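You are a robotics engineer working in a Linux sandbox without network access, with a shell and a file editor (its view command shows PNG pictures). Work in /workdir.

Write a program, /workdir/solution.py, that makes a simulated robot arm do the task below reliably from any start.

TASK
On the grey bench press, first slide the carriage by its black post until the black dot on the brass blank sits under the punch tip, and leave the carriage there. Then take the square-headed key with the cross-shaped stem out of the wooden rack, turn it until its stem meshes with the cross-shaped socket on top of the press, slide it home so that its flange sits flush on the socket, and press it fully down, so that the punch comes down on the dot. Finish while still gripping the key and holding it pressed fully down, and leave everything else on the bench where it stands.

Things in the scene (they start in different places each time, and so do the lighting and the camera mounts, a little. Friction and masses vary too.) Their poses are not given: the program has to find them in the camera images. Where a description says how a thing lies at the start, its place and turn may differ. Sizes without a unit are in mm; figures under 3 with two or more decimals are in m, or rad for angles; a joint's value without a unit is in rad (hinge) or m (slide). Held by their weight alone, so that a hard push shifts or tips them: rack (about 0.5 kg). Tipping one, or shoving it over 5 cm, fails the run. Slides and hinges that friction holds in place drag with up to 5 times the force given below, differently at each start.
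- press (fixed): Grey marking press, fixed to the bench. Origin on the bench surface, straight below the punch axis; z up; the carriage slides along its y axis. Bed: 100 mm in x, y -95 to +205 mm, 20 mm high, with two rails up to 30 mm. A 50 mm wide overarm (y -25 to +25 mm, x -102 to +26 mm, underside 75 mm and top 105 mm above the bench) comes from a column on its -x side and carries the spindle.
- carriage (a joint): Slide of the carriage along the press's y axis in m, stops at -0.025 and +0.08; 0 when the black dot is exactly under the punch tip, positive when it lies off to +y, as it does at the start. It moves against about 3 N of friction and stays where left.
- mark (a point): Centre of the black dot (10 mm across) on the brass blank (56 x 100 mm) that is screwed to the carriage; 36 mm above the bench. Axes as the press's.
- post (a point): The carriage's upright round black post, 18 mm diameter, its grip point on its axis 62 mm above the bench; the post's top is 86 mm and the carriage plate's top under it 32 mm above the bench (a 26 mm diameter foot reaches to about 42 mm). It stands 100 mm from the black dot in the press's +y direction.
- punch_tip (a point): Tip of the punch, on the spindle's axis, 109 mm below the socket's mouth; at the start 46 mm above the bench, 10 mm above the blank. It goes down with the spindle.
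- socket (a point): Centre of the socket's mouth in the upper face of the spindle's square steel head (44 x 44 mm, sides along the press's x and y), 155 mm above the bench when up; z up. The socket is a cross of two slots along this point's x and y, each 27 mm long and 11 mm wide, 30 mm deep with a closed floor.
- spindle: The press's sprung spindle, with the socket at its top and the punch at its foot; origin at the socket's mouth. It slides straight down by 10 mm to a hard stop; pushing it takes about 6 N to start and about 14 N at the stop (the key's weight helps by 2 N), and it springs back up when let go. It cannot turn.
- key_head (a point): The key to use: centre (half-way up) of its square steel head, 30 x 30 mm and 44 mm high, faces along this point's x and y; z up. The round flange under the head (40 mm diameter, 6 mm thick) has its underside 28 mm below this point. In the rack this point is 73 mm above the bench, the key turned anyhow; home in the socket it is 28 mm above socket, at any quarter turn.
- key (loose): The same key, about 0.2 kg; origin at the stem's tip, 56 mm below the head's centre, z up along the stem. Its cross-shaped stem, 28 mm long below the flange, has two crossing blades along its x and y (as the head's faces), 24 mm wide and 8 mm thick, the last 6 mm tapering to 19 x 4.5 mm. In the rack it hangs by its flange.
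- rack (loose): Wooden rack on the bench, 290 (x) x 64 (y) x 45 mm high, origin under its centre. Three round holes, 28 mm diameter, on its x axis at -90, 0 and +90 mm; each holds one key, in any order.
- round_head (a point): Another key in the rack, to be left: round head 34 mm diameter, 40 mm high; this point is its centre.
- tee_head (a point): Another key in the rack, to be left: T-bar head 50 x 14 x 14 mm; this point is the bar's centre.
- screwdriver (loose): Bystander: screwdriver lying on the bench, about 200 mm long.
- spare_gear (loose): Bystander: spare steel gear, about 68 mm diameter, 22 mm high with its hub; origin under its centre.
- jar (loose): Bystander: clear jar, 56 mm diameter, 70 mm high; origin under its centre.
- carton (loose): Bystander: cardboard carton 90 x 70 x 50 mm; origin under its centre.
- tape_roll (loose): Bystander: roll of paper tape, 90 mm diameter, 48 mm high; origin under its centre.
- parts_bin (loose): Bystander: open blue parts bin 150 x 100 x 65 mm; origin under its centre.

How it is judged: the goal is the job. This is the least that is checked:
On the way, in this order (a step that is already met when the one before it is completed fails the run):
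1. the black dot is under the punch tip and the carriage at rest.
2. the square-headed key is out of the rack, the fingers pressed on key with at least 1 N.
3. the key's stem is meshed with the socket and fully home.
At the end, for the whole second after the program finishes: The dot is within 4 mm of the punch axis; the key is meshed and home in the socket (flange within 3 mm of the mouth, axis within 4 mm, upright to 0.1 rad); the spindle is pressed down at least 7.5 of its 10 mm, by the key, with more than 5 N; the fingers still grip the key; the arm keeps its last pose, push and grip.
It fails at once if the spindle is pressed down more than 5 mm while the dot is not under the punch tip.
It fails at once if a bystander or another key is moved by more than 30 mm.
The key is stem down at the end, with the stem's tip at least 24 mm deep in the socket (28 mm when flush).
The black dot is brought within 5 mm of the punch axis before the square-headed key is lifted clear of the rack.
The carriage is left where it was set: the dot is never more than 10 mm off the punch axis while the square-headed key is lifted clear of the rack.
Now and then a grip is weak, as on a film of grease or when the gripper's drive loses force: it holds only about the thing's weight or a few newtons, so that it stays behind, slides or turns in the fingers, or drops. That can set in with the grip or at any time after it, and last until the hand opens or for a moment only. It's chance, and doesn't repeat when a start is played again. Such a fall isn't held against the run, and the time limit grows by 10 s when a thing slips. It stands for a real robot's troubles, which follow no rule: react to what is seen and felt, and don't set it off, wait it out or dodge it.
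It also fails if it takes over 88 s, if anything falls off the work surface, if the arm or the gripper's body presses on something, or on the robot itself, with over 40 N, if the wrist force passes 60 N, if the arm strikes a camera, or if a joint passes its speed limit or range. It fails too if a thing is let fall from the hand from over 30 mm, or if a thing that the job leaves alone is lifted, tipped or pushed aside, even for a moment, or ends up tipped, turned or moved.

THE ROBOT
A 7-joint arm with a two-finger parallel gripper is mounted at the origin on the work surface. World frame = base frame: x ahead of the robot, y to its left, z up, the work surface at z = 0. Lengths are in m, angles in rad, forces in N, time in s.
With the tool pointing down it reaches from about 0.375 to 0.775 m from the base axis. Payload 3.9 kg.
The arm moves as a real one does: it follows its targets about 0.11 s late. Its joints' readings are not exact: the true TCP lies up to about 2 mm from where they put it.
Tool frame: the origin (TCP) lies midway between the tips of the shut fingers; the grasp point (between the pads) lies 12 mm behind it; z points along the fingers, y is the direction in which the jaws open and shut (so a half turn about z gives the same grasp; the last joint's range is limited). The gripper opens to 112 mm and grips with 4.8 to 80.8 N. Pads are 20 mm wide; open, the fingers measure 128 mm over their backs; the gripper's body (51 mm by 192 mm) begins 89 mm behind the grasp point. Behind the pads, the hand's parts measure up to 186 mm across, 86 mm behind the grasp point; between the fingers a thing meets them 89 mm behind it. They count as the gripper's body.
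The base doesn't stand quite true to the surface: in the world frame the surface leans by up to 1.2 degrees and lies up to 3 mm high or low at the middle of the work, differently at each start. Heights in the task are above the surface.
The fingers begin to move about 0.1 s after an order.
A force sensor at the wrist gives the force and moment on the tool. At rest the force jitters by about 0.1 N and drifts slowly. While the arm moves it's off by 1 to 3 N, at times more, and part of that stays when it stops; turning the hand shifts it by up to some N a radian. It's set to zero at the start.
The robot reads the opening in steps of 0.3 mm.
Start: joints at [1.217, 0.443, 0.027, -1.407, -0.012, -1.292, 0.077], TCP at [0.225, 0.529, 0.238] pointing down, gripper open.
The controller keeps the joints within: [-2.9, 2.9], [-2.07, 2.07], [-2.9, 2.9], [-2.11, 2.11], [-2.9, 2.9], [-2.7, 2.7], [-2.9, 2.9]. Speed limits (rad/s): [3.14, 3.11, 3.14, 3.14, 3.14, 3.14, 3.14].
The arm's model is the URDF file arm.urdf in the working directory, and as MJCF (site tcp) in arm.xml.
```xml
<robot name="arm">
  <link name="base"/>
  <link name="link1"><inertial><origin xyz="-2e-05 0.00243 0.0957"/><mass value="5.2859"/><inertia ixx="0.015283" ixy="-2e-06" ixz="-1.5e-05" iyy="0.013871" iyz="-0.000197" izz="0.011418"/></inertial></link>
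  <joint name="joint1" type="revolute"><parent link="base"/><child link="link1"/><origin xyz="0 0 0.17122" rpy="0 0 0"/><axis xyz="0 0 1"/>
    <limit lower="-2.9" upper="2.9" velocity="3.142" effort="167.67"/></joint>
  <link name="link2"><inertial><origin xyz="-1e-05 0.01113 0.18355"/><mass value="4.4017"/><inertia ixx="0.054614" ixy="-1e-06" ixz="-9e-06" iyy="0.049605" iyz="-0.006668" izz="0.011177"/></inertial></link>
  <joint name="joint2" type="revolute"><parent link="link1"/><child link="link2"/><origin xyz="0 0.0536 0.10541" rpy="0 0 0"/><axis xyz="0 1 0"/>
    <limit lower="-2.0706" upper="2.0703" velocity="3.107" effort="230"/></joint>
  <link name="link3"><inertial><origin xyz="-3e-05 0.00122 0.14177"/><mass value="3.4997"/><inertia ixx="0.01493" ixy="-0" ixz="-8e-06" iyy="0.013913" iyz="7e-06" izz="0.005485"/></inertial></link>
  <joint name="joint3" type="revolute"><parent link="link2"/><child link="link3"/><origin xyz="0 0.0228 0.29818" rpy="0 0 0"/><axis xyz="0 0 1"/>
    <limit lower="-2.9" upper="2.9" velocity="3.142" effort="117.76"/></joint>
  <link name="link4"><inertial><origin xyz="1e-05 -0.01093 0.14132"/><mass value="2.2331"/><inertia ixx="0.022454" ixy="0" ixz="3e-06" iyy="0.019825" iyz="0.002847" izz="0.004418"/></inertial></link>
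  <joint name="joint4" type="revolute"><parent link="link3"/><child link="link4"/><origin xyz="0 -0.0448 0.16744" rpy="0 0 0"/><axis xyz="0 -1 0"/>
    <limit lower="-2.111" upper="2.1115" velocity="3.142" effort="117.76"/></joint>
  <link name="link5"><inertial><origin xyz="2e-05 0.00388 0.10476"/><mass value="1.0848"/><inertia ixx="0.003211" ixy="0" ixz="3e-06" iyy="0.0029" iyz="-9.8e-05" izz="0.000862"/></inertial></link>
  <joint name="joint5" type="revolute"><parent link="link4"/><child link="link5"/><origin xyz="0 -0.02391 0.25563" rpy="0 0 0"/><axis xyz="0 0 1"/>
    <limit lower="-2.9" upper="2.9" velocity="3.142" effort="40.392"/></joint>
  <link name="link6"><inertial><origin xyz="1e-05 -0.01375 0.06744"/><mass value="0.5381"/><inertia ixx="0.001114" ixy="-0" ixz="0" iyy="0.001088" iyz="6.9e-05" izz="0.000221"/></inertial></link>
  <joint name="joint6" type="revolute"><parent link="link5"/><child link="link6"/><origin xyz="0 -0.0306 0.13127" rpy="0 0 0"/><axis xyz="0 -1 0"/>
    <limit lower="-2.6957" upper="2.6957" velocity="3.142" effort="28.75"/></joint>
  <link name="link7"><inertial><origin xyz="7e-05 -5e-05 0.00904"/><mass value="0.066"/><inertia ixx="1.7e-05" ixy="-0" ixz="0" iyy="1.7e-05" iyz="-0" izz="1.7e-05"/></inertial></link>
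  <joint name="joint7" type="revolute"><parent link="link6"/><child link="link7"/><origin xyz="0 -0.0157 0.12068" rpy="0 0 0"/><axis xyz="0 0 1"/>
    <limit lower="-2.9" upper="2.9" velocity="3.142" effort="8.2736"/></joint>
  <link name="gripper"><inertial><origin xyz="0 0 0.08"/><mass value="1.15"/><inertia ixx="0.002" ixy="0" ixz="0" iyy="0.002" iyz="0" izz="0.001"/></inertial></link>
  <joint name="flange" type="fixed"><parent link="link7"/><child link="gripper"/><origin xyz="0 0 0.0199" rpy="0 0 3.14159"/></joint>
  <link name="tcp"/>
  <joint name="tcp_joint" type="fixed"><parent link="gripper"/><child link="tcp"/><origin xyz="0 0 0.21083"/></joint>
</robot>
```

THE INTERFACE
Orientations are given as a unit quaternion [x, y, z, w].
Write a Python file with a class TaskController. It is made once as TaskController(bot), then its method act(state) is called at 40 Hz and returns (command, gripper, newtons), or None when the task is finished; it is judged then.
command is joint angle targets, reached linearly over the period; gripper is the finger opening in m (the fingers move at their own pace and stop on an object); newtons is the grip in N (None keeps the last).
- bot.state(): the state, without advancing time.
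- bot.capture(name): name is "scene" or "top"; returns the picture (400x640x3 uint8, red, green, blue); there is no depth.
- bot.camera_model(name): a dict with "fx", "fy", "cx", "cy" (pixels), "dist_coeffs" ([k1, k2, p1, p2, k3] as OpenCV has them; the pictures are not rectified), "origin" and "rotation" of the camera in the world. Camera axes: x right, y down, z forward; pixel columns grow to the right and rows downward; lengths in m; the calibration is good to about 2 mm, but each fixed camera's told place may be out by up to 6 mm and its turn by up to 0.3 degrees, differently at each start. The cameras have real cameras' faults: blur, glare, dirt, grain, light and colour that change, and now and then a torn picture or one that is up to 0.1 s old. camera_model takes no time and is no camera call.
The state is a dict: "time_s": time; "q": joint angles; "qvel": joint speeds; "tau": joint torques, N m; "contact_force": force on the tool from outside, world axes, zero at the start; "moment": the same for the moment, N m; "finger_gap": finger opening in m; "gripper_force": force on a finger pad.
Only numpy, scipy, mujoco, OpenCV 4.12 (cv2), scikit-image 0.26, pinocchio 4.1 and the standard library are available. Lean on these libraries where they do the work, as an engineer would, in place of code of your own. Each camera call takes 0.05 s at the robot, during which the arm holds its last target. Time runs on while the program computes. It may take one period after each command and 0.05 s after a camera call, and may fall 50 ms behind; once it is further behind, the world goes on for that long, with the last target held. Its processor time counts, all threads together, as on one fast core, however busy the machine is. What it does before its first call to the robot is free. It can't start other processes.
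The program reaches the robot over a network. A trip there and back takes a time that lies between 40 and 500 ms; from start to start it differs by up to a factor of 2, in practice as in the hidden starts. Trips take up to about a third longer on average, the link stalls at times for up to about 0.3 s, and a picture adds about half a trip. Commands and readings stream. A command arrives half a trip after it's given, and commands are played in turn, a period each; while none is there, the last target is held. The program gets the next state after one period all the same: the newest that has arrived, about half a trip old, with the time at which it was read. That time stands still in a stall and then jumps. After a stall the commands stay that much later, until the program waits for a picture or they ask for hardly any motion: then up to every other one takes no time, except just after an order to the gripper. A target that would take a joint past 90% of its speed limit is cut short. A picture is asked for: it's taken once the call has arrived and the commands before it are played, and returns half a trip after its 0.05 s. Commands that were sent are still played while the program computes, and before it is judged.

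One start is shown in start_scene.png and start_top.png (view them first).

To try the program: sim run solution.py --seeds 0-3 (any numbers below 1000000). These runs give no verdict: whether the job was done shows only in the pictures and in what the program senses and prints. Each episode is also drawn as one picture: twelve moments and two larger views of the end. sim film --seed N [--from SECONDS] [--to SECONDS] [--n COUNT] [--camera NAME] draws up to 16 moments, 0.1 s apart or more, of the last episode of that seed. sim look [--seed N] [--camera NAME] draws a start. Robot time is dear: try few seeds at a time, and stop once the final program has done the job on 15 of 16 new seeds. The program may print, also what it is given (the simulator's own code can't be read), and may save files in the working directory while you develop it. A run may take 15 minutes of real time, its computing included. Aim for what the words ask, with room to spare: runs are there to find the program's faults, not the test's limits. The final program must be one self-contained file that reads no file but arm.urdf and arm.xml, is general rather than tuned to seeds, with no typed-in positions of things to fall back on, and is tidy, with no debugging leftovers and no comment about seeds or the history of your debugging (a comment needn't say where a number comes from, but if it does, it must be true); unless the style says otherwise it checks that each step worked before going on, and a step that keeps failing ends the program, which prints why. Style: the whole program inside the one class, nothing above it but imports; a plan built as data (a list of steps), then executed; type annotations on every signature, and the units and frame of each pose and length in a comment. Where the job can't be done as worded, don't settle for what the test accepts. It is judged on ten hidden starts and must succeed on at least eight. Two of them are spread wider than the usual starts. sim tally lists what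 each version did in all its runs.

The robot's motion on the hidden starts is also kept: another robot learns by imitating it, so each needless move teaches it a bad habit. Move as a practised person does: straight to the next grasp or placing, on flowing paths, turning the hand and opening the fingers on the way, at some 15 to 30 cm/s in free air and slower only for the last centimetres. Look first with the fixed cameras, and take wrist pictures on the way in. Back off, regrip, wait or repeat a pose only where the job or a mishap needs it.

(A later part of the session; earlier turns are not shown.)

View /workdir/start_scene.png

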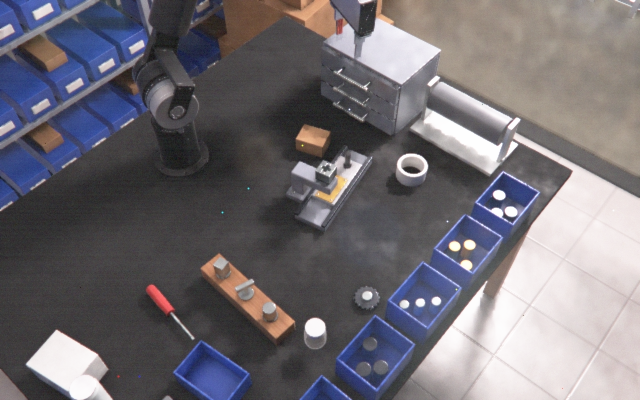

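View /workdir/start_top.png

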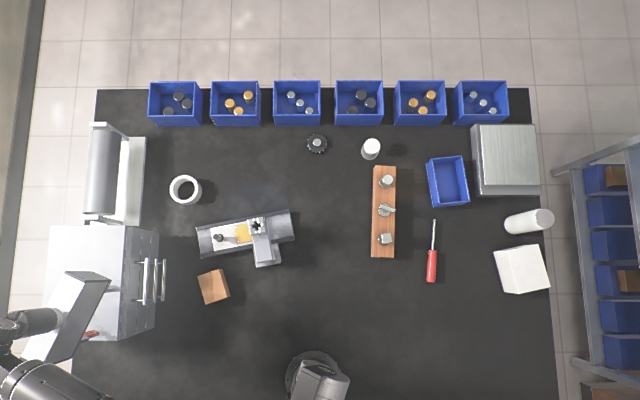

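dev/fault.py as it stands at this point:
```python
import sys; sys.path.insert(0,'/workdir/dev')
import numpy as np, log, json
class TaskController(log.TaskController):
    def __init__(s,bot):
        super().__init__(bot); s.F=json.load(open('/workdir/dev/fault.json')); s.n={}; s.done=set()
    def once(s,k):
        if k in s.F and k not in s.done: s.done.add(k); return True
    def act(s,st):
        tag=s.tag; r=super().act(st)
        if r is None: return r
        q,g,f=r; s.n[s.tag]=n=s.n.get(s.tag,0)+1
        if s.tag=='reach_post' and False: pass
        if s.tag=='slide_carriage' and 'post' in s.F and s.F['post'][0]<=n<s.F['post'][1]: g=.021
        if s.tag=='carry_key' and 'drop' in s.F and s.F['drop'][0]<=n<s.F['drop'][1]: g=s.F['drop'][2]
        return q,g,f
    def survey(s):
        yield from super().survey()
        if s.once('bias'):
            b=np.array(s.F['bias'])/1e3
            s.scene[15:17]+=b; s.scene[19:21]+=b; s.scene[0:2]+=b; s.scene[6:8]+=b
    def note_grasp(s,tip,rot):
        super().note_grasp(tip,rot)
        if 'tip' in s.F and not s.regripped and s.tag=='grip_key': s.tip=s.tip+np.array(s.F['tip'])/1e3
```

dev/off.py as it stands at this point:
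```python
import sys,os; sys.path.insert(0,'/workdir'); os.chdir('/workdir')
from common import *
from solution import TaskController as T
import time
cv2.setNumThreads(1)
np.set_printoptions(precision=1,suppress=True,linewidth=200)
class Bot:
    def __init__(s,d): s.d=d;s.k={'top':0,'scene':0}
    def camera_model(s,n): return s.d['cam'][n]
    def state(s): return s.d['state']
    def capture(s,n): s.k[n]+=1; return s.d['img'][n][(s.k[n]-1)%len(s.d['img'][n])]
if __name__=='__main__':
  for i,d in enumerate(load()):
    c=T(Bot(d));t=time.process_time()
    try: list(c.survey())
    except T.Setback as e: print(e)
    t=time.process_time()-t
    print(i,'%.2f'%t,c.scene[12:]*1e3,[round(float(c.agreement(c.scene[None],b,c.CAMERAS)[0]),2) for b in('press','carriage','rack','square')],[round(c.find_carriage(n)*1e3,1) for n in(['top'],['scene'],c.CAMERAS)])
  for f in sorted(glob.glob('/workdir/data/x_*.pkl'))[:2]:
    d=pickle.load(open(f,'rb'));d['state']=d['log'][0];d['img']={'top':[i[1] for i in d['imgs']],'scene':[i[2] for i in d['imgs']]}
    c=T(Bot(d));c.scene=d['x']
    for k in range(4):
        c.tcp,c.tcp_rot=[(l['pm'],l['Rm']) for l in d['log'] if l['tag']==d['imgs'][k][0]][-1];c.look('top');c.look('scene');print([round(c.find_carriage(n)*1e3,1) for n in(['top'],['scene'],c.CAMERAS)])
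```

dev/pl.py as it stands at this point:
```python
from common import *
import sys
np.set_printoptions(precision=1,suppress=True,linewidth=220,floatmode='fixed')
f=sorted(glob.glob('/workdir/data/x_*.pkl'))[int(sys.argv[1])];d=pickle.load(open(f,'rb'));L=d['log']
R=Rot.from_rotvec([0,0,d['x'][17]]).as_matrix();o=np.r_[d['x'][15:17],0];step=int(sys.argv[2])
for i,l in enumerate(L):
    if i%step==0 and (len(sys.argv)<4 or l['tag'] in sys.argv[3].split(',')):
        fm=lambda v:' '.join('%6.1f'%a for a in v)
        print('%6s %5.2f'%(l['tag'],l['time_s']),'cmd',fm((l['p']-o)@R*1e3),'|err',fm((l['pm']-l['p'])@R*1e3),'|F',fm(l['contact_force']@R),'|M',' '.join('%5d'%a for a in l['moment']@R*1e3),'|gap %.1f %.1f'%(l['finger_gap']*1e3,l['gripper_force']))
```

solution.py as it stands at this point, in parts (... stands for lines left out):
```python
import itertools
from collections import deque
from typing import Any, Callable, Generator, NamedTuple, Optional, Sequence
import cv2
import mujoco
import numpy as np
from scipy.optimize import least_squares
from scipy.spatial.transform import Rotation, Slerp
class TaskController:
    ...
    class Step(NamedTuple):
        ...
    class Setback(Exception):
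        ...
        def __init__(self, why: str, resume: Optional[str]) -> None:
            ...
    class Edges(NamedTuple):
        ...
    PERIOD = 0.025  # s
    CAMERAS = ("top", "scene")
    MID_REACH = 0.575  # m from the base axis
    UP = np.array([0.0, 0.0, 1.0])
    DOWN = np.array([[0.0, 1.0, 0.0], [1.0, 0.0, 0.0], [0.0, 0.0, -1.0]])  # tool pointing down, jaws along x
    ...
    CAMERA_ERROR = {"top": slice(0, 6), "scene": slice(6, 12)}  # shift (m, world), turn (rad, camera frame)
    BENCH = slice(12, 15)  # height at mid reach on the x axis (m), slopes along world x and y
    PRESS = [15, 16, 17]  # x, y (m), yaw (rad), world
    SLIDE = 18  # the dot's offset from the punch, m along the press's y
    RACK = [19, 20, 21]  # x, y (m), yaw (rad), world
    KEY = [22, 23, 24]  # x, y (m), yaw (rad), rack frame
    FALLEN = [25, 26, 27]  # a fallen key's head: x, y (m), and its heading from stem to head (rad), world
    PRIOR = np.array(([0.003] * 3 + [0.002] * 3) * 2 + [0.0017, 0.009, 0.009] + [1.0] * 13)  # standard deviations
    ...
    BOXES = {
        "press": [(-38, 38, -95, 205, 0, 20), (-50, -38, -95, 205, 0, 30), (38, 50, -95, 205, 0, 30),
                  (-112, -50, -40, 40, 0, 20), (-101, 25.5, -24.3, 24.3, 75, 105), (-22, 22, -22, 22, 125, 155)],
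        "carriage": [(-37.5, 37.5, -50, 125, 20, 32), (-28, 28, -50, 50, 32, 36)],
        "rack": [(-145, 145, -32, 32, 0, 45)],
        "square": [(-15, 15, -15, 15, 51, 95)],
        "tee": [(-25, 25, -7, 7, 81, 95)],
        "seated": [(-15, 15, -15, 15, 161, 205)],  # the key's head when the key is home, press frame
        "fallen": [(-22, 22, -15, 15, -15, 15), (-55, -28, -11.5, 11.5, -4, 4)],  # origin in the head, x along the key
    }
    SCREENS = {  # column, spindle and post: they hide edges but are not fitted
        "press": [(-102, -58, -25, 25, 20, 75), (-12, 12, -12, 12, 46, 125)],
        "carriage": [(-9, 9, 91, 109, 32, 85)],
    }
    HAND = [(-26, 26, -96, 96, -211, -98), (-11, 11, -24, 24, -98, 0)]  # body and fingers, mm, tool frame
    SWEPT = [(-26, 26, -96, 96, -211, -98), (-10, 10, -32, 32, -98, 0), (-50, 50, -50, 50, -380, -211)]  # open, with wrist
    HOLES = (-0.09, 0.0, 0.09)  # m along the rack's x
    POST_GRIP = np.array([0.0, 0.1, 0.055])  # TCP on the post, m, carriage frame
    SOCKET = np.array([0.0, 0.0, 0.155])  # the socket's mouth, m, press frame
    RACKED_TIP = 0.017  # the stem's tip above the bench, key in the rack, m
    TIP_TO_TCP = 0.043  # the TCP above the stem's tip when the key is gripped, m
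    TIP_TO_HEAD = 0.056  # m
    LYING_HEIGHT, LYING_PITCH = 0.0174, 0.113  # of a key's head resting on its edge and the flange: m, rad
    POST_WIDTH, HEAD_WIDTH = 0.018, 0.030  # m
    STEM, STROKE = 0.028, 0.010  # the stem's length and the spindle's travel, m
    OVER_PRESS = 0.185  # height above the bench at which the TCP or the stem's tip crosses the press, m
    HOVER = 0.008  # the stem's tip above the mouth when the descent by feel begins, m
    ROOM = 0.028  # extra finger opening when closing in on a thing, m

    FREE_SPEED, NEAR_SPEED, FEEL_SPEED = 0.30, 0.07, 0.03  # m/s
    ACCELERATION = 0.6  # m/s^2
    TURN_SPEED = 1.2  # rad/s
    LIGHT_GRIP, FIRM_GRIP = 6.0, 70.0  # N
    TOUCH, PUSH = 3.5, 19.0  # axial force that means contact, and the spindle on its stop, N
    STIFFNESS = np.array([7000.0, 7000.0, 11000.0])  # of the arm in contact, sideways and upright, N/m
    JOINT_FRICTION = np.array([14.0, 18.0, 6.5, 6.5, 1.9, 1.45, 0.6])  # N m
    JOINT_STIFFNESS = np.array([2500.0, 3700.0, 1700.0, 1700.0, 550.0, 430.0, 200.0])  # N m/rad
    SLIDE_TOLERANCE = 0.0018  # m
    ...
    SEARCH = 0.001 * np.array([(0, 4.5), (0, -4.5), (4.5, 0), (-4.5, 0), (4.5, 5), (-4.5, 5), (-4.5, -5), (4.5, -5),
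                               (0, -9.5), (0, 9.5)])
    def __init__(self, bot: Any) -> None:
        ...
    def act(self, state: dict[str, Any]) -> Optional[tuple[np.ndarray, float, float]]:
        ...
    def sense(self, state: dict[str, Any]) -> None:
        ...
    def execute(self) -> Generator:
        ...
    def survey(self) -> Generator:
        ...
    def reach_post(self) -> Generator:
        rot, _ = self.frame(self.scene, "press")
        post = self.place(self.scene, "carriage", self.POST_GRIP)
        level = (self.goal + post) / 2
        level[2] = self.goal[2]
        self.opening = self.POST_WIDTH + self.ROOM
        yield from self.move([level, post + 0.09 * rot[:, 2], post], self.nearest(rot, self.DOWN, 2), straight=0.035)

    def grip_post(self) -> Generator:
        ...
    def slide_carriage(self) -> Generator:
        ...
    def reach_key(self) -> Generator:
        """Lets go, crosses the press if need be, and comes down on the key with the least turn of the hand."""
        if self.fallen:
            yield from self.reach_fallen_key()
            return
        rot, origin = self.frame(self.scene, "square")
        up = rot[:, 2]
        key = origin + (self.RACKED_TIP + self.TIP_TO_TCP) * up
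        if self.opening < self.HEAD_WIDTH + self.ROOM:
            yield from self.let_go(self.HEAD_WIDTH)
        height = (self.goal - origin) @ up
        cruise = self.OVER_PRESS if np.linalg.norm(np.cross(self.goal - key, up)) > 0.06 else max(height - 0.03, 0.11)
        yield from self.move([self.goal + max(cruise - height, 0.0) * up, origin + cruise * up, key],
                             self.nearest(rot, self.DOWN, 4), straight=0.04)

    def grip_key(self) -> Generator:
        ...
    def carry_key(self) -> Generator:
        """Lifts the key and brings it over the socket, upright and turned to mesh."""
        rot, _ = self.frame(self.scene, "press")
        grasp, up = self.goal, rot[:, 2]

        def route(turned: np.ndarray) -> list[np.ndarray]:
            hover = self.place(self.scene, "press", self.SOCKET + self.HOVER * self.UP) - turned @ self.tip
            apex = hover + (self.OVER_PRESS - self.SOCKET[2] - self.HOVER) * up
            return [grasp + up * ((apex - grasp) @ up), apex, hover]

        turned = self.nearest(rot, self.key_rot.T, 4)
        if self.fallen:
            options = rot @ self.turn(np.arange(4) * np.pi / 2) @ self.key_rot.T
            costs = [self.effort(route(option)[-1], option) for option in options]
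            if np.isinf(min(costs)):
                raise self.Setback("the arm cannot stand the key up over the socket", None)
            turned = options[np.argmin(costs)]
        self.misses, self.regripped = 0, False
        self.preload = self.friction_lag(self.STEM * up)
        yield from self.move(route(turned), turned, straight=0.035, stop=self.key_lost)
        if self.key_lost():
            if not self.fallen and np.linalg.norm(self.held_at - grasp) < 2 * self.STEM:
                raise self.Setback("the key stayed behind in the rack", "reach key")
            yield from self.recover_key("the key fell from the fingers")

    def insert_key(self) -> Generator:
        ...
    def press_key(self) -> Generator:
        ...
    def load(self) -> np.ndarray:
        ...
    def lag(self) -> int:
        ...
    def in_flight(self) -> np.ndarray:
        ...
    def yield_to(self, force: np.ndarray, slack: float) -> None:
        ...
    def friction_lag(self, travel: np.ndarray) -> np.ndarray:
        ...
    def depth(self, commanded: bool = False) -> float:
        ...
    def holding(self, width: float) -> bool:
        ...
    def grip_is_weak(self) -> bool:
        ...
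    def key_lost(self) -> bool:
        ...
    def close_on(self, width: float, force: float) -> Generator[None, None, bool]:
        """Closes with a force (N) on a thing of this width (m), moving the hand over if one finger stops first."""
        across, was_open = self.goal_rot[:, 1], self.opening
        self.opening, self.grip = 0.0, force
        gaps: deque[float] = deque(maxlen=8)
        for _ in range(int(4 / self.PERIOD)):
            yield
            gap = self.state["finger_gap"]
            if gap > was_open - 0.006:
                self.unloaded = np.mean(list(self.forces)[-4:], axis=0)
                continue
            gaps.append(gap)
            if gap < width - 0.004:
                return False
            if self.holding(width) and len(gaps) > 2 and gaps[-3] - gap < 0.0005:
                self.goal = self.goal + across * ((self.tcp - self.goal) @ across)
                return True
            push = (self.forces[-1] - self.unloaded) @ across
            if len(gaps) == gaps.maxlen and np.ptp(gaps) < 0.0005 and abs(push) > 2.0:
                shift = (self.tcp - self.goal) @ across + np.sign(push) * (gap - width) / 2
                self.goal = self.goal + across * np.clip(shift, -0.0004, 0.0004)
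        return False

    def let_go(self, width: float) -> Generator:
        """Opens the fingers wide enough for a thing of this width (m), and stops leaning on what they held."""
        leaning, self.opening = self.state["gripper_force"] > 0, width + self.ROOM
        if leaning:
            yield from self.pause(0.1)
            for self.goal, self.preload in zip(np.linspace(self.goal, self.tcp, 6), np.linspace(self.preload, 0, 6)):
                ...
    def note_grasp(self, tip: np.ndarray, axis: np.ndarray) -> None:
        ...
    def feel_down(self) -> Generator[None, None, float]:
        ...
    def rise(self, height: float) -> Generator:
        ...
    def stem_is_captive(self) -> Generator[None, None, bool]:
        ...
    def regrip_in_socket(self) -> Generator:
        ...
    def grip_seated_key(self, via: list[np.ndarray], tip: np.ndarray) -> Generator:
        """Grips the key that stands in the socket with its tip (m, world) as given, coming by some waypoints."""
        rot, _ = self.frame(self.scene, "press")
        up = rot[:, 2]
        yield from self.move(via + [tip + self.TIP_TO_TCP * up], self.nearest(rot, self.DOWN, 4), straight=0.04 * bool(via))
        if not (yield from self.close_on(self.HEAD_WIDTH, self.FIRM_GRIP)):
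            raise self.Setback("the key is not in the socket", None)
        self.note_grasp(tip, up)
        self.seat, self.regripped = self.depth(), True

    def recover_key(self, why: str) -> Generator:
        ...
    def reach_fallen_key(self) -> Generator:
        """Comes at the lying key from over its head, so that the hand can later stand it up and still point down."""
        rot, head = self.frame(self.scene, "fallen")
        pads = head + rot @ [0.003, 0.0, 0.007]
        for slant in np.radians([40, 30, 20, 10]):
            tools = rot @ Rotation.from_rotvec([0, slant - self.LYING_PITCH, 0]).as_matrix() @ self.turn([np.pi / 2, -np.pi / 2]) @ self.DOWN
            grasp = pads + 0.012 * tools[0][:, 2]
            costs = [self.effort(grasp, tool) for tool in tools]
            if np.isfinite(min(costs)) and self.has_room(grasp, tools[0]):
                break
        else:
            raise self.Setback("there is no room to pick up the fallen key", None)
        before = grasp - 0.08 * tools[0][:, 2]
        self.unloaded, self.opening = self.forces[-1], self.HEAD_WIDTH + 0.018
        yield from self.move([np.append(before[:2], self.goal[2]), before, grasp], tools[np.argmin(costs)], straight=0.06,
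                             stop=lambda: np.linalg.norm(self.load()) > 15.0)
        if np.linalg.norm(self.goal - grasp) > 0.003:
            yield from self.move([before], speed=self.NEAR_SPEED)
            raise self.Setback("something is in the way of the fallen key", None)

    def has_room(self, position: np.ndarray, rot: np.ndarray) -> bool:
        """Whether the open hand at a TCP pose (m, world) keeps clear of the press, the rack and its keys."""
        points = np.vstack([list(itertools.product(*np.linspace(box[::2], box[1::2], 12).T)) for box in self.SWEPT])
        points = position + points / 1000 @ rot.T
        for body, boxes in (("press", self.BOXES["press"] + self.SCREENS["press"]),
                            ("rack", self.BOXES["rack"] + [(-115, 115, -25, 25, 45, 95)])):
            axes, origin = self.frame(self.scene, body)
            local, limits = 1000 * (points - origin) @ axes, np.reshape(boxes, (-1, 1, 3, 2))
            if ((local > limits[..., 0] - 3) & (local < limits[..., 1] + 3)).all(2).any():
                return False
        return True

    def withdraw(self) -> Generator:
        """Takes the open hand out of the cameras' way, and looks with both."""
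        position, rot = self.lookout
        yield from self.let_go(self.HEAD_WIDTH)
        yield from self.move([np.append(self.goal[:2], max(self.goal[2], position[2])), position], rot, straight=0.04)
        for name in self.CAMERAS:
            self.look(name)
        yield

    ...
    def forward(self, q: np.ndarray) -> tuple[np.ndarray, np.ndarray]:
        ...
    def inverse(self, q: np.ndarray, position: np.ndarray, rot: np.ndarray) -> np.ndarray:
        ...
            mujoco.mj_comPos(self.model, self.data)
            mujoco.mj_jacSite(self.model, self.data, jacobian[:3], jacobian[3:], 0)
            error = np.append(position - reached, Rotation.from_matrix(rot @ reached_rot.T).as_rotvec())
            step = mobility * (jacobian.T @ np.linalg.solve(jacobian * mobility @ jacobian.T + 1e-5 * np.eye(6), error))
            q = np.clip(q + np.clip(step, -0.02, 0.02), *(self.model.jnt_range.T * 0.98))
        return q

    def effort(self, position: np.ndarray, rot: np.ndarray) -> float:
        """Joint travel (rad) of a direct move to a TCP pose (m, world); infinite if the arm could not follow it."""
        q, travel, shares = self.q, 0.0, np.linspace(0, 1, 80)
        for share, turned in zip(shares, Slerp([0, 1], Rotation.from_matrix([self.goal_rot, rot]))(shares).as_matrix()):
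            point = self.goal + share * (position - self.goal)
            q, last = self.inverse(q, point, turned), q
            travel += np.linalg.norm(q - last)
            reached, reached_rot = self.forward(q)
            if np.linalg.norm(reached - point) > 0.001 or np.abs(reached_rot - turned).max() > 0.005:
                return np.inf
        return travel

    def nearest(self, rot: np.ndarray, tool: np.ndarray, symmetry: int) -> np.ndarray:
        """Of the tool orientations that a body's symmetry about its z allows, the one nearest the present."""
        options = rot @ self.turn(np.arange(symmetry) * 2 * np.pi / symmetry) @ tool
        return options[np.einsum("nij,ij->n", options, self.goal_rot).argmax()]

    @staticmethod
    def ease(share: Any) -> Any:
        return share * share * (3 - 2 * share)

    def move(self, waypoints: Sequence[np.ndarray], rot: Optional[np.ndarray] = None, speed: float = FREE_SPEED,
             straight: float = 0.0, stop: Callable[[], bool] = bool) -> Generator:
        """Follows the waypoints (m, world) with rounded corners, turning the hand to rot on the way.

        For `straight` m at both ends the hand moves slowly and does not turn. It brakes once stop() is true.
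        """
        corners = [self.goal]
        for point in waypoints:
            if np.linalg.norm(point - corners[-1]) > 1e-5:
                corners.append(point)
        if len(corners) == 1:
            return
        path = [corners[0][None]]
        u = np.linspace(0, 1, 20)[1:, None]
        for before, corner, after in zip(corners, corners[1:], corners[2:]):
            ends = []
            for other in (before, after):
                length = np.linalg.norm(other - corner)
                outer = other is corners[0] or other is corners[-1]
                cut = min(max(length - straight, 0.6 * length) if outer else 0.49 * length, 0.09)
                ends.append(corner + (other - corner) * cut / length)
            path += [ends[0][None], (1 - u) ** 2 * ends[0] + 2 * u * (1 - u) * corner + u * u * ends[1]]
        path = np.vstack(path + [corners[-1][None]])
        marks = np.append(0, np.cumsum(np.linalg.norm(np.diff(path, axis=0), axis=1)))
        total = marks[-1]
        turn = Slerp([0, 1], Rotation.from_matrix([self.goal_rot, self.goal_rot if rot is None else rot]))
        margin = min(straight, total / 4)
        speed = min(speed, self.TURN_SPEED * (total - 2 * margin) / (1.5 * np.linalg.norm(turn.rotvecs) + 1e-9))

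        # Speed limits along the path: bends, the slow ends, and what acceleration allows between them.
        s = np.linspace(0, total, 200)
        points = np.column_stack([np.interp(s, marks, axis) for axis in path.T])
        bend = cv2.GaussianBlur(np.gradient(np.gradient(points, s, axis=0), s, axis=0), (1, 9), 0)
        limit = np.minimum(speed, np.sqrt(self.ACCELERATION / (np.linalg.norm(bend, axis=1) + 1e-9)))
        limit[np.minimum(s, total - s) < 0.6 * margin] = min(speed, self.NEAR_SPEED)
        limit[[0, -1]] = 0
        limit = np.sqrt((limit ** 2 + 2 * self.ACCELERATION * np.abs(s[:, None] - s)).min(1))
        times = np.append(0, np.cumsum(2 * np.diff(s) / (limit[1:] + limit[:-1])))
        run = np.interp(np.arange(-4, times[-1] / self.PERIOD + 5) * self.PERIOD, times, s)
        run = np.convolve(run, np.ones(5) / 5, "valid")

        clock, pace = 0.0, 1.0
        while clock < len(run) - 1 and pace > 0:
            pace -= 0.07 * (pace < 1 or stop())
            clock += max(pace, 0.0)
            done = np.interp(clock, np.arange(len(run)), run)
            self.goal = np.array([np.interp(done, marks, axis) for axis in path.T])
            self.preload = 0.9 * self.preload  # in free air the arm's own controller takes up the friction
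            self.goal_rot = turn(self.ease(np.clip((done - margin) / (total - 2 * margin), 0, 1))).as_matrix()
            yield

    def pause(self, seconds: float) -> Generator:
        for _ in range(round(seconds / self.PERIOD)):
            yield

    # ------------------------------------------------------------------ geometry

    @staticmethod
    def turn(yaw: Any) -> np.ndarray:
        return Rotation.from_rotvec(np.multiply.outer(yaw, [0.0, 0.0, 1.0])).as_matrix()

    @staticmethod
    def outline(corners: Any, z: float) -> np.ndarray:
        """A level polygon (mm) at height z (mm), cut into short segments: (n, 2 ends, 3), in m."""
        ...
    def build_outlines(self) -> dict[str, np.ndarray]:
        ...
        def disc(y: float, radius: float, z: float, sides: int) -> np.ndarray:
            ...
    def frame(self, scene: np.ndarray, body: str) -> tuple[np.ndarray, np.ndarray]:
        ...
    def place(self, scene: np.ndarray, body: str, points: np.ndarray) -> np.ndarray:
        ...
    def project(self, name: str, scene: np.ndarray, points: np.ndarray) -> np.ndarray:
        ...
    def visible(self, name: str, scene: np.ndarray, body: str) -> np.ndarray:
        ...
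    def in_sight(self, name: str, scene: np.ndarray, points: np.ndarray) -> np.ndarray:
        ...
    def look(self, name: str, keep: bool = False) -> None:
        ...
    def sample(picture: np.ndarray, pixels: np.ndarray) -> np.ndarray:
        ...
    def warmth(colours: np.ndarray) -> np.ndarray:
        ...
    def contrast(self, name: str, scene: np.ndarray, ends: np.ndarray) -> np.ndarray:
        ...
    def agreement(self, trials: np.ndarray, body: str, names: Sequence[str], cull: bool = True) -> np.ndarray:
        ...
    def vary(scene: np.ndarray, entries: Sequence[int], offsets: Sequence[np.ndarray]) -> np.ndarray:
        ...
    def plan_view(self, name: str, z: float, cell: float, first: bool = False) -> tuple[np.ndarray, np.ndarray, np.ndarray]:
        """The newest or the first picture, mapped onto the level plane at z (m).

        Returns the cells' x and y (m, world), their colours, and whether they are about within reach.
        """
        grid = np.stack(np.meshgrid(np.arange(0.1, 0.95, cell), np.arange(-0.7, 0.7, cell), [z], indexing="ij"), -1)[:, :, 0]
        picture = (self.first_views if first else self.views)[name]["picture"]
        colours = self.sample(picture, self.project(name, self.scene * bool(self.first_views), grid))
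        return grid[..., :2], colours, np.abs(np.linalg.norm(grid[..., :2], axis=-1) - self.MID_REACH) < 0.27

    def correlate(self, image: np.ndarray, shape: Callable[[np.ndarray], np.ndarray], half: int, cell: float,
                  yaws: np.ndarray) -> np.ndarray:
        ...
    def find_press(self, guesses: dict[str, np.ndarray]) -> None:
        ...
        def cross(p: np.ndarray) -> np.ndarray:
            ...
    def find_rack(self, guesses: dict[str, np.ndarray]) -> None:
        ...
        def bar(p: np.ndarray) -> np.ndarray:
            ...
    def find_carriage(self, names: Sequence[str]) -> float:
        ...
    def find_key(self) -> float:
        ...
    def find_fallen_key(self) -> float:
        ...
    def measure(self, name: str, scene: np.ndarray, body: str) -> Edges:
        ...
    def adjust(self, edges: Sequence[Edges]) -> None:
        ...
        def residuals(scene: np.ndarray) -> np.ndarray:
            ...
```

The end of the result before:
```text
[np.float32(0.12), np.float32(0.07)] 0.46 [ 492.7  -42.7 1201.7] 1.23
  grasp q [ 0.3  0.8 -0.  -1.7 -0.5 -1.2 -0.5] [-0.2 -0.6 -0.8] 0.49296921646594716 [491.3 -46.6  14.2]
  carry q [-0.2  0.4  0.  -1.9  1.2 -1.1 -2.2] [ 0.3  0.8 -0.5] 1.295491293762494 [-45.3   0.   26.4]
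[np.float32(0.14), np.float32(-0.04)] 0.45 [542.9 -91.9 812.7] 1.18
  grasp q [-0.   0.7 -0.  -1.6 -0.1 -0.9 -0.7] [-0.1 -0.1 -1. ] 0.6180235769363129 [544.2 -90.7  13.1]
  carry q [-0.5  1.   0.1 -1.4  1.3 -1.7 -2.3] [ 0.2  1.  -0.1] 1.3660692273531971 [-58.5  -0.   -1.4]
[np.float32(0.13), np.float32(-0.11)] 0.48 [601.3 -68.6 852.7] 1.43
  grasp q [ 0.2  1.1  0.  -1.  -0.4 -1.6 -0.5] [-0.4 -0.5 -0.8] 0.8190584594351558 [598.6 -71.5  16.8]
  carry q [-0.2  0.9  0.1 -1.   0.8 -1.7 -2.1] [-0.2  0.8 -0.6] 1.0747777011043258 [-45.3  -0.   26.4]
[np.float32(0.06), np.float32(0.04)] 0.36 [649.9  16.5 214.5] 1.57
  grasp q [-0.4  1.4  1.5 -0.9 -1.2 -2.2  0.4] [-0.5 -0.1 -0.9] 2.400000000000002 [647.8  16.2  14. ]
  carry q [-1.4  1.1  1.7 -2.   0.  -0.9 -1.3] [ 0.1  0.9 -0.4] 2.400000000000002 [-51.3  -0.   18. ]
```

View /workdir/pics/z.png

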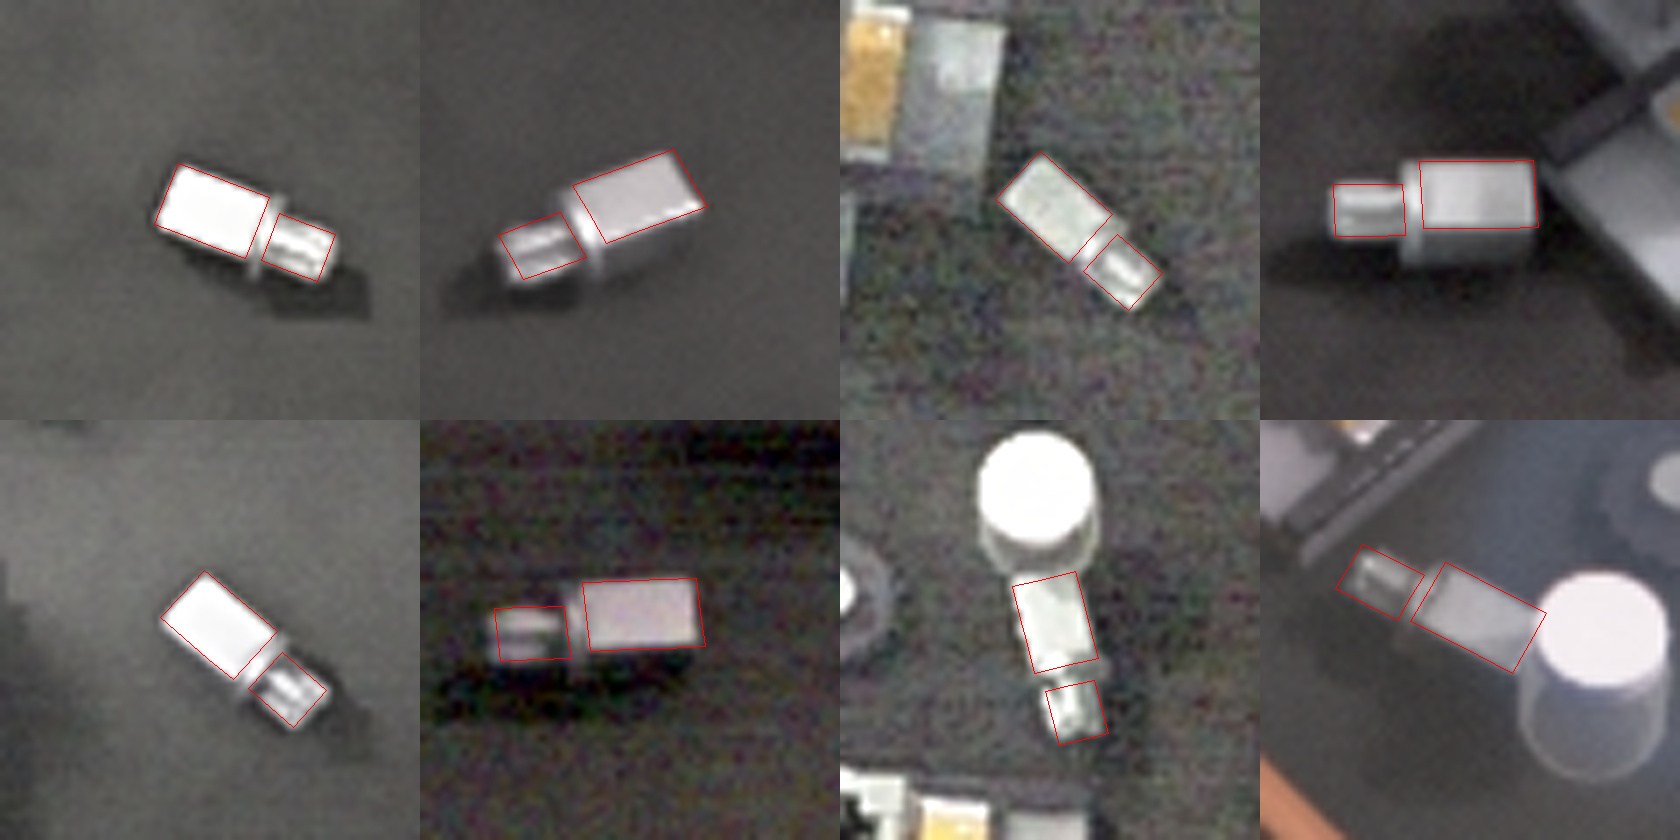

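```bash
cd /workdir; python - <<'E'
s=open('solution.py').read()
def rep(a,b,n=1):
    global s
    assert s.count(a)>=1,a
    s=s.replace(a,b)
def between(a,b,new):
    global s
    i=s.index(a); j=s.index(b,i); s=s[:i]+new+s[j:]
between("    def effort(self","    def nearest(self",'''    def effort(self, waypoints: Sequence[np.ndarray], rot: np.ndarray) -> float:
        """Joint travel (rad) of a move by waypoints (m, world) to rot; infinite if the arm could not follow it."""
        q, travel = self.q, 0.0
        for point, turned in zip(*self.trajectory(waypoints, rot, self.FREE_SPEED, self.STRAIGHT)):
            q, last = self.inverse(q, point, turned), q
            travel += np.linalg.norm(q - last)
            if np.abs(q - last).max() > 2.0 * self.PERIOD or np.linalg.norm(self.forward(q)[0] - point) > 0.001:
                return np.inf
        return travel

''')
between("    def move(self","        path = [corners[0][None]]",'''    def move(self, waypoints: Sequence[np.ndarray], rot: Optional[np.ndarray] = None, speed: float = FREE_SPEED,
             straight: float = STRAIGHT, stop: Optional[Callable[[], bool]] = None) -> Generator:
        """Follows the waypoints (m, world), turning the hand to rot on the way; brakes once stop() is true."""
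        points, rots = self.trajectory(waypoints, self.goal_rot if rot is None else rot, speed, straight)
        last = len(points) - 1
        turn = Slerp(np.arange(last + 1), Rotation.from_matrix(rots))
        clock, pace = 0.0, 1.0
        while clock < last and pace > 0:
            if pace < 1 or (stop and stop()):
                pace = max(pace - 0.07, 0.0)
            clock = min(clock + pace, last)
            self.goal = np.array([np.interp(clock, turn.times, axis) for axis in points.T])
            self.goal_rot = turn(clock).as_matrix()
            self.preload = 0.9 * self.preload  # in free air the arm's own controller takes up the friction
            yield

    def trajectory(self, waypoints: Sequence[np.ndarray], rot: np.ndarray, speed: float,
                   straight: float) -> tuple[np.ndarray, np.ndarray]:
        """TCP positions (m, world) and axes, one a period, along the waypoints with their corners rounded.

        For `straight` m at both ends the hand keeps its line, moves slowly and does not turn.
        """
        corners = [self.goal]
        for point in waypoints:
            if np.linalg.norm(point - corners[-1]) > 1e-5:
                corners.append(point)
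        if len(corners) == 1:
            return np.array([self.goal] * 2), np.array([self.goal_rot] * 2)
''')
rep("[self.goal_rot, self.goal_rot if rot is None else rot]","[self.goal_rot, rot]")
between("\n        clock, pace = 0.0, 1.0\n        while clock < len(run)","    def pause",'''        share = np.clip((run - margin) / (total - 2 * margin), 0, 1)
        return (np.column_stack([np.interp(run, marks, axis) for axis in path.T]),
                turn(share * share * (3 - 2 * share)).as_matrix())

''')
between("    @staticmethod\n    def ease","    def move(self","")
rep('''    ROOM = 0.028''','''    STRAIGHT = 0.04  # how far the hand keeps its line when leaving or nearing a thing, m
    ROOM = 0.028''')
s=s.replace(", straight=0.035","").replace(", straight=0.04 * bool(via)","").replace(", straight=0.04)",")").replace(" straight=0.06,\n                             stop"," stop")
rep("self.effort(route(option)[-1], option)","self.effort(route(option), option)")
rep(''' self.move(via + [tip + self.TIP_TO_TCP * up], self.nearest(rot, self.DOWN, 4))''',''' self.move(via + [tip + self.TIP_TO_TCP * up], self.nearest(rot, self.DOWN, 4))''')
between("        for slant in np.radians","        if np.linalg.norm(self.goal - grasp) > 0.003",'''        for slant in np.radians([40, 30, 20, 10]):
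            slanted = rot @ Rotation.from_rotvec([0, slant - self.LYING_PITCH, 0]).as_matrix()
            tools = slanted @ self.turn([np.pi / 2, -np.pi / 2]) @ self.DOWN
            grasp = pads - 0.012 * slanted[:, 2]
            before = grasp + 0.1 * slanted[:, 2]
            route = [np.append(before[:2], self.goal[2]), before, grasp]
            costs = [self.effort(route, tool) for tool in tools] if self.has_room(grasp, tools[0]) else [np.inf]
            if np.isfinite(min(costs)):
                break
        else:
            raise self.Setback("there is no room to pick up the fallen key", None)
        self.unloaded, self.opening = self.forces[-1], self.HEAD_WIDTH + 0.018
        yield from self.move(route, tools[np.argmin(costs)], stop=lambda: np.linalg.norm(self.load()) > 15.0)
''')
rep('''keeps clear of the press, the rack and its keys."""''','''keeps clear of the press, the rack and other things."""''')
rep('''                return False
        return True

''','''                return False
        low = points[points[:, 2] < 0.075]
        taken = np.ones(len(low), bool)  # a thing fills a point only if neither camera saw bare bench through it
        for name, view in self.first_views.items():
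            bench = np.median(self.plan_view(name, 0.0, 0.01, first=True)[1][20:55, 40:100], axis=(0, 1))
            taken &= (self.sample(view["picture"], self.project(name, self.scene, low)) - bench).max(1) > 45
        return taken.mean() < 0.03

''')
rep('''            bench = np.median(self.plan_view(name, 0.0, 0.01, first=True)[1][20:55, 40:100], axis=(0, 1))
''','''            grid, colours, _ = self.plan_view(name, 0.0, 0.01, first=True)
            bench = np.percentile(colours[np.linalg.norm(grid - position[:2], axis=-1) < 0.12], 35, axis=0)
''')
rep("self.scene * bool(self.first_views), grid","self.scene if self.first_views else 0 * self.scene, grid")
open('solution.py','w').write(s)
E
cd dev; OMP_NUM_THREADS=1 OPENBLAS_NUM_THREADS=1 python fo.py -4; cd ..; sim run dev/fault.py --seeds 13-15 | grep -v "^      carriage\|touch"
```

```text
[np.float32(0.12), np.float32(0.07)] 0.46 [ 492.7  -42.7 1201.7] 1.02
  grasp q [ 0.3  0.8 -0.  -1.7 -0.5 -1.2 -0.5] [-0.2 -0.6 -0.8] 0.5226507481502463 [491.3 -46.6  14.2]
  carry q [-0.2  0.4  0.  -1.9  1.2 -1.1 -2.2] [ 0.3  0.8 -0.5] 1.2957711843423203 [-45.3   0.   26.4]
[np.float32(0.14), np.float32(-0.04)] 0.45 [542.9 -91.9 812.7] 0.97
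  grasp q [-0.   0.7 -0.  -1.6 -0.1 -0.9 -0.7] [-0.1 -0.1 -1. ] 0.6267945832875466 [544.2 -90.7  13.1]
  carry q [-0.5  1.   0.1 -1.4  1.3 -1.7 -2.3] [ 0.2  1.  -0.1] 1.3668458097319913 [-58.5  -0.   -1.4]
[np.float32(0.13), np.float32(-0.11)] 0.48 [601.3 -68.6 852.7] 0.92
  grasp q [ 0.2  1.1  0.  -1.  -0.4 -1.6 -0.5] [-0.4 -0.5 -0.8] 0.8654633123437971 [598.6 -71.5  16.8]
  carry q [-0.2  0.9  0.1 -1.   0.8 -1.7 -2.1] [-0.2  0.8 -0.6] 1.0691850154161742 [-45.3  -0.   26.4]
[np.float32(0.06), np.float32(0.04)] 0.36 [649.9  16.5 214.5] 0.96
  grasp q [ 0.1  0.9 -0.  -1.1 -0.  -1.2 -0.1] [-0.2 -0.  -1. ] 0.7889534658016117 [651.6  17.   12.6]
  carry q [-0.5  0.8  0.1 -1.6  1.2 -1.7 -2.5] [ 0.1  1.  -0.1] 1.6423738027424406 [-58.5  -0.   -1.4]
seed 13: ran (38.02 s, 0.92 s of it while the program computed)
  peaks (forces smoothed over 0.04 s; joint_speed as a share of its limit): {'wrist_N': 22.29, 'joint_speed': 0.43}
  printed:
      id 1799218494901466045 [ 608.7   28.7 -169.5   28.3  519.6 -261.5  121.8  -89.5    0.   520.5    0.     0.     0. ]
    The dot is 0.2 mm off the punch.
    17.6 s, carry key: the key fell from the fingers; it is on the bench
    29.3 s, insert key: the stem landed beside the socket, at a depth of -0.8 mm
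    32.0 s, insert key: the stem landed beside the socket, at a depth of -0.9 mm
      insert: 7.7s maxlat [ 6.2  2.7 10.3] shift [-0.5 -4.7]
    Done: the stem's tip is 37.0 mm below the raised socket's mouth, pressed with 23 N.
      survey 0.0s 0N | reach_post 3.2s 4N | grip_post 0.7s 19N | slide_carriage 1.3s 24N | reach_key 7.8s 13N | grip_key 1.5s 4N | carry_key 9.5s 8N | insert_key 7.7s 8N | press_key 1.9s 19N lag 18
      rack moved [array([ -1. ,   0.5, -24. ]), array([0., 0., 3.])] carriage 0.3
seed 14: ran (52.29 s, 1.03 s of it while the program computed)
  peaks (forces smoothed over 0.04 s; joint_speed as a share of its limit): {'wrist_N': 24.77, 'joint_speed': 0.37}
  printed:
      id 1799218495139721594 [ 632.3  144.7  253.5   53.7  417.8 -255.4   -6.9   89.9    0.6 -637.1    0.     0.     0. ]
    The dot is -0.6 mm off the punch.
    17.6 s, carry key: the key fell from the fingers; it is on the bench
    29.0 s, insert key: the stem landed beside the socket, at a depth of -4.7 mm
    31.9 s, insert key: the stem landed beside the socket, at a depth of -0.5 mm
    34.6 s, insert key: the stem landed beside the socket, at a depth of 0.0 mm
    37.3 s, insert key: the stem landed beside the socket, at a depth of -0.4 mm
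    40.2 s, insert key: the stem landed beside the socket, at a depth of -0.5 mm
    42.9 s, insert key: the stem landed beside the socket, at a depth of -0.4 mm
    45.8 s, insert key: the stem landed beside the socket, at a depth of -0.5 mm
      insert: 21.7s maxlat [ 2.2  7.  11. ] shift [-4.4 -6. ]
    Done: the stem's tip is 36.9 mm below the raised socket's mouth, pressed with 20 N.
      survey 0.0s 0N | reach_post 2.9s 3N | grip_post 0.7s 16N | slide_carriage 1.6s 11N | reach_key 8.0s 7N | grip_key 1.4s 18N | carry_key 9.5s 18N | insert_key 21.7s 10N | press_key 1.9s 19N lag 14
      rack moved [array([-0.5, -0.5,  3. ]), array([-0.5,  0.5,  0. ])] carriage -1.0
seed 15: ran (38.25 s, 1.14 s of it while the program computed)
  peaks (forces smoothed over 0.04 s; joint_speed as a share of its limit): {'wrist_N': 35.25, 'joint_speed': 0.4}
  printed:
      id 1799218495285201882 [ 534.7  196.5 -318.6   50.7  523.1 -234.4  -13.7  -89.2   -0.   340.9    0.     0.     0. ]
    The dot is 0.3 mm off the punch.
    18.3 s, carry key: the key fell from the fingers; it is on the bench
    29.5 s, insert key: the stem landed beside the socket, at a depth of 0.5 mm
    32.4 s, insert key: the stem landed beside the socket, at a depth of 0.5 mm
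      insert: 8.4s maxlat [6.  5.9 9.8] shift [-0.9 -4.7]
    Done: the stem's tip is 38.4 mm below the raised socket's mouth, pressed with 32 N.
      survey 0.0s 0N | reach_post 2.7s 3N | grip_post 0.8s 4N | slide_carriage 1.7s 17N | reach_key 7.9s 13N | grip_key 1.6s 4N | carry_key 8.9s 4N | insert_key 8.4s 12N | press_key 0.8s 37N lag 16
      rack moved [array([-0.5, -0.5, -6. ]), array([-0.5,  1. ,  3. ])] carriage -0.7
seed 13 drawn, picture: /workdir/pics/film_40_13.png
seed 14 drawn, picture: /workdir/pics/film_40_14.png
seed 15 drawn, picture: /workdir/pics/film_40_15.png
3 run
```

View /workdir/pics/film_40_14.png

```bash
cd /workdir/dev; for k in -3 -2 -1; do python - $k <<'E'
from off import *
d=pickle.load(open(sorted(glob.glob('/workdir/data/x_*.pkl'))[int(sys.argv[1])],'rb'));L=d['log'];R=Rot.from_rotvec([0,0,d['x'][17]]).as_matrix()
G=[l for l in L if l['tag']=='grip_key'][-1];P=L[-1]
print('fallen',d['x'][25:]*1e3,'grasp z',G['Rm'][:,2]@R,'F',(G['contact_force']-G['un'])@R,'err',(G['pm']-G['p'])*1e3,'final z',P['Rm'][:,2]@R*100,'tip',P['tip']*1e3)
I=[l for l in L if l['tag']=='insert_key'];l=I[30];print(' axis err at hover (mrad)',Rot.from_matrix(l['Rm']@P['Rm'].T).as_rotvec()*1e3)
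E
done; python pl.py -2 4 grip_key | tail -9
```

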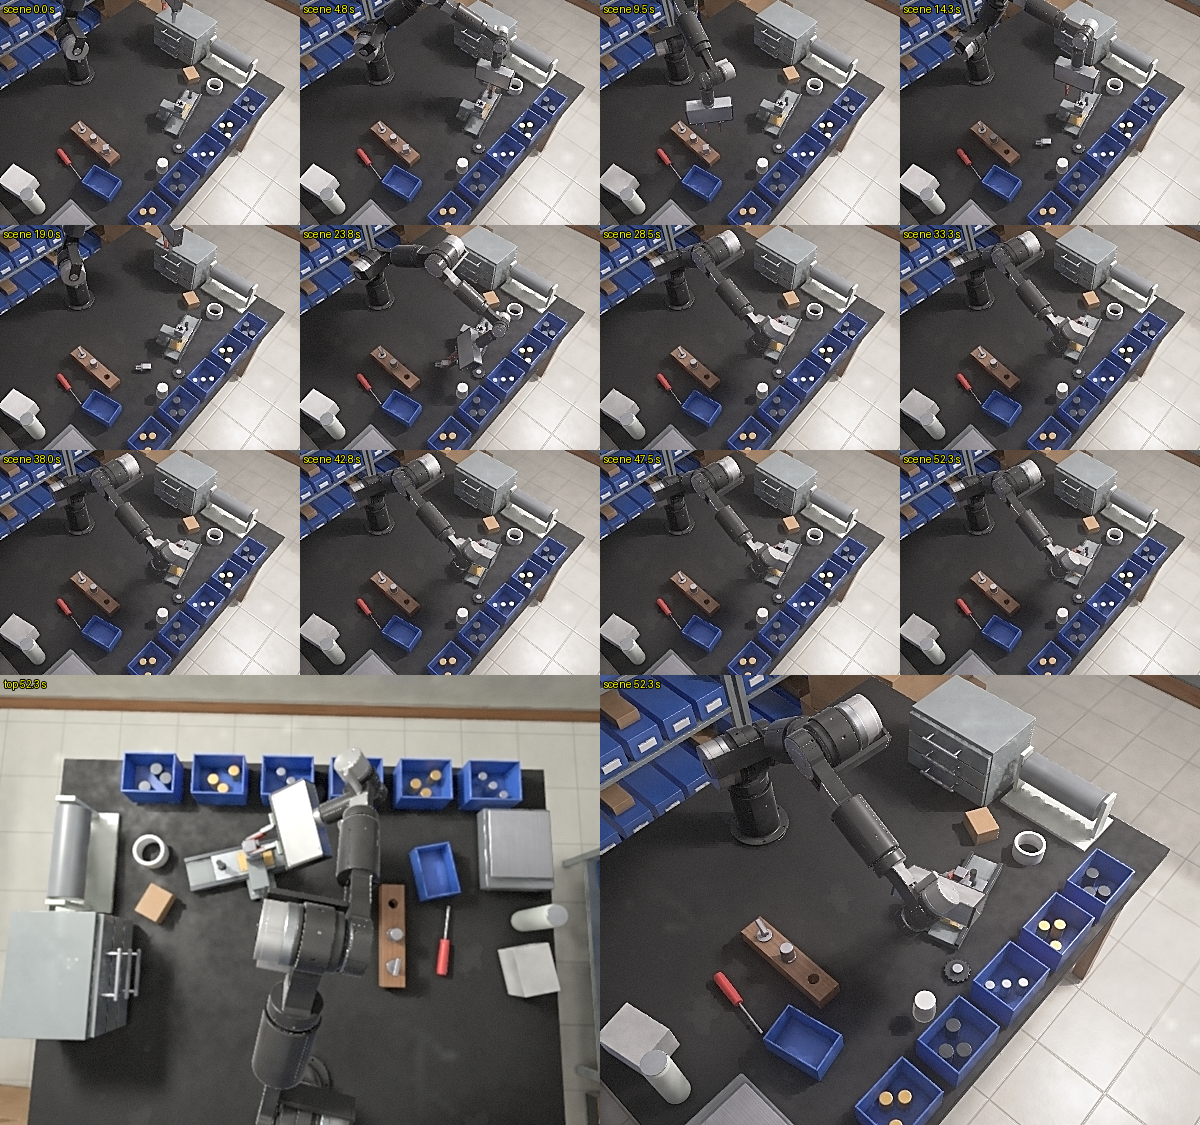

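```text
grip_key 10.88 cmd -223.4 -357.2   62.6 |err    0.3   -0.4    0.2 |F   -4.5    0.5    9.9 |M    95  1111    24 |gap 29.7 69.9
grip_key 22.17 cmd  -83.7 -206.7   16.9 |err   11.8    9.5   15.2 |F   -0.7    0.1   -0.3 |M   365  -600    17 |gap 48.1 0.0
grip_key 22.27 cmd  -83.7 -206.7   16.9 |err    7.7    6.7    9.3 |F   -0.7   -0.2    0.5 |M   368  -595    12 |gap 48.1 0.0
grip_key 22.36 cmd  -83.7 -206.7   16.9 |err    4.7    4.2    5.6 |F   -0.5   -0.6    0.8 |M   360  -592    20 |gap 48.1 0.0
grip_key 22.48 cmd  -83.7 -206.7   16.9 |err    1.2    1.4    1.5 |F   -0.5    0.2    0.1 |M   371  -574    20 |gap 48.1 0.0
grip_key 22.57 cmd  -83.7 -206.7   16.9 |err    0.1    0.5    0.2 |F   -0.4   -0.0    0.3 |M   374  -589    18 |gap 48.1 0.0
grip_key 22.68 cmd  -83.7 -206.7   16.9 |err    0.0    0.2   -0.0 |F    0.1    0.2    0.6 |M   378  -590     4 |gap 41.3 0.0
grip_key 22.75 cmd  -83.7 -206.7   16.9 |err    0.4   -0.6    0.3 |F    2.4   -1.8    2.1 |M   -67  -743   404 |gap 33.4 1.2
grip_key 22.88 cmd  -83.3 -207.3   16.9 |err   -0.0    0.0    0.4 |F   -0.4    0.8    1.5 |M   428  -430  -110 |gap 30.3 67.8
Traceback (most recent call last):
  File "<stdin>", line 1, in <module>
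  File "/workdir/dev/off.py", line 2, in <module>
    from common import *
ModuleNotFoundError: No module named 'common'
Traceback (most recent call last):
  File "<stdin>", line 1, in <module>
  File "/workdir/dev/off.py", line 2, in <module>
    from common import *
ModuleNotFoundError: No module named 'common'
Traceback (most recent call last):
  File "<stdin>", line 1, in <module>
  File "/workdir/dev/off.py", line 2, in <module>
    from common import *
ModuleNotFoundError: No module named 'common'
```

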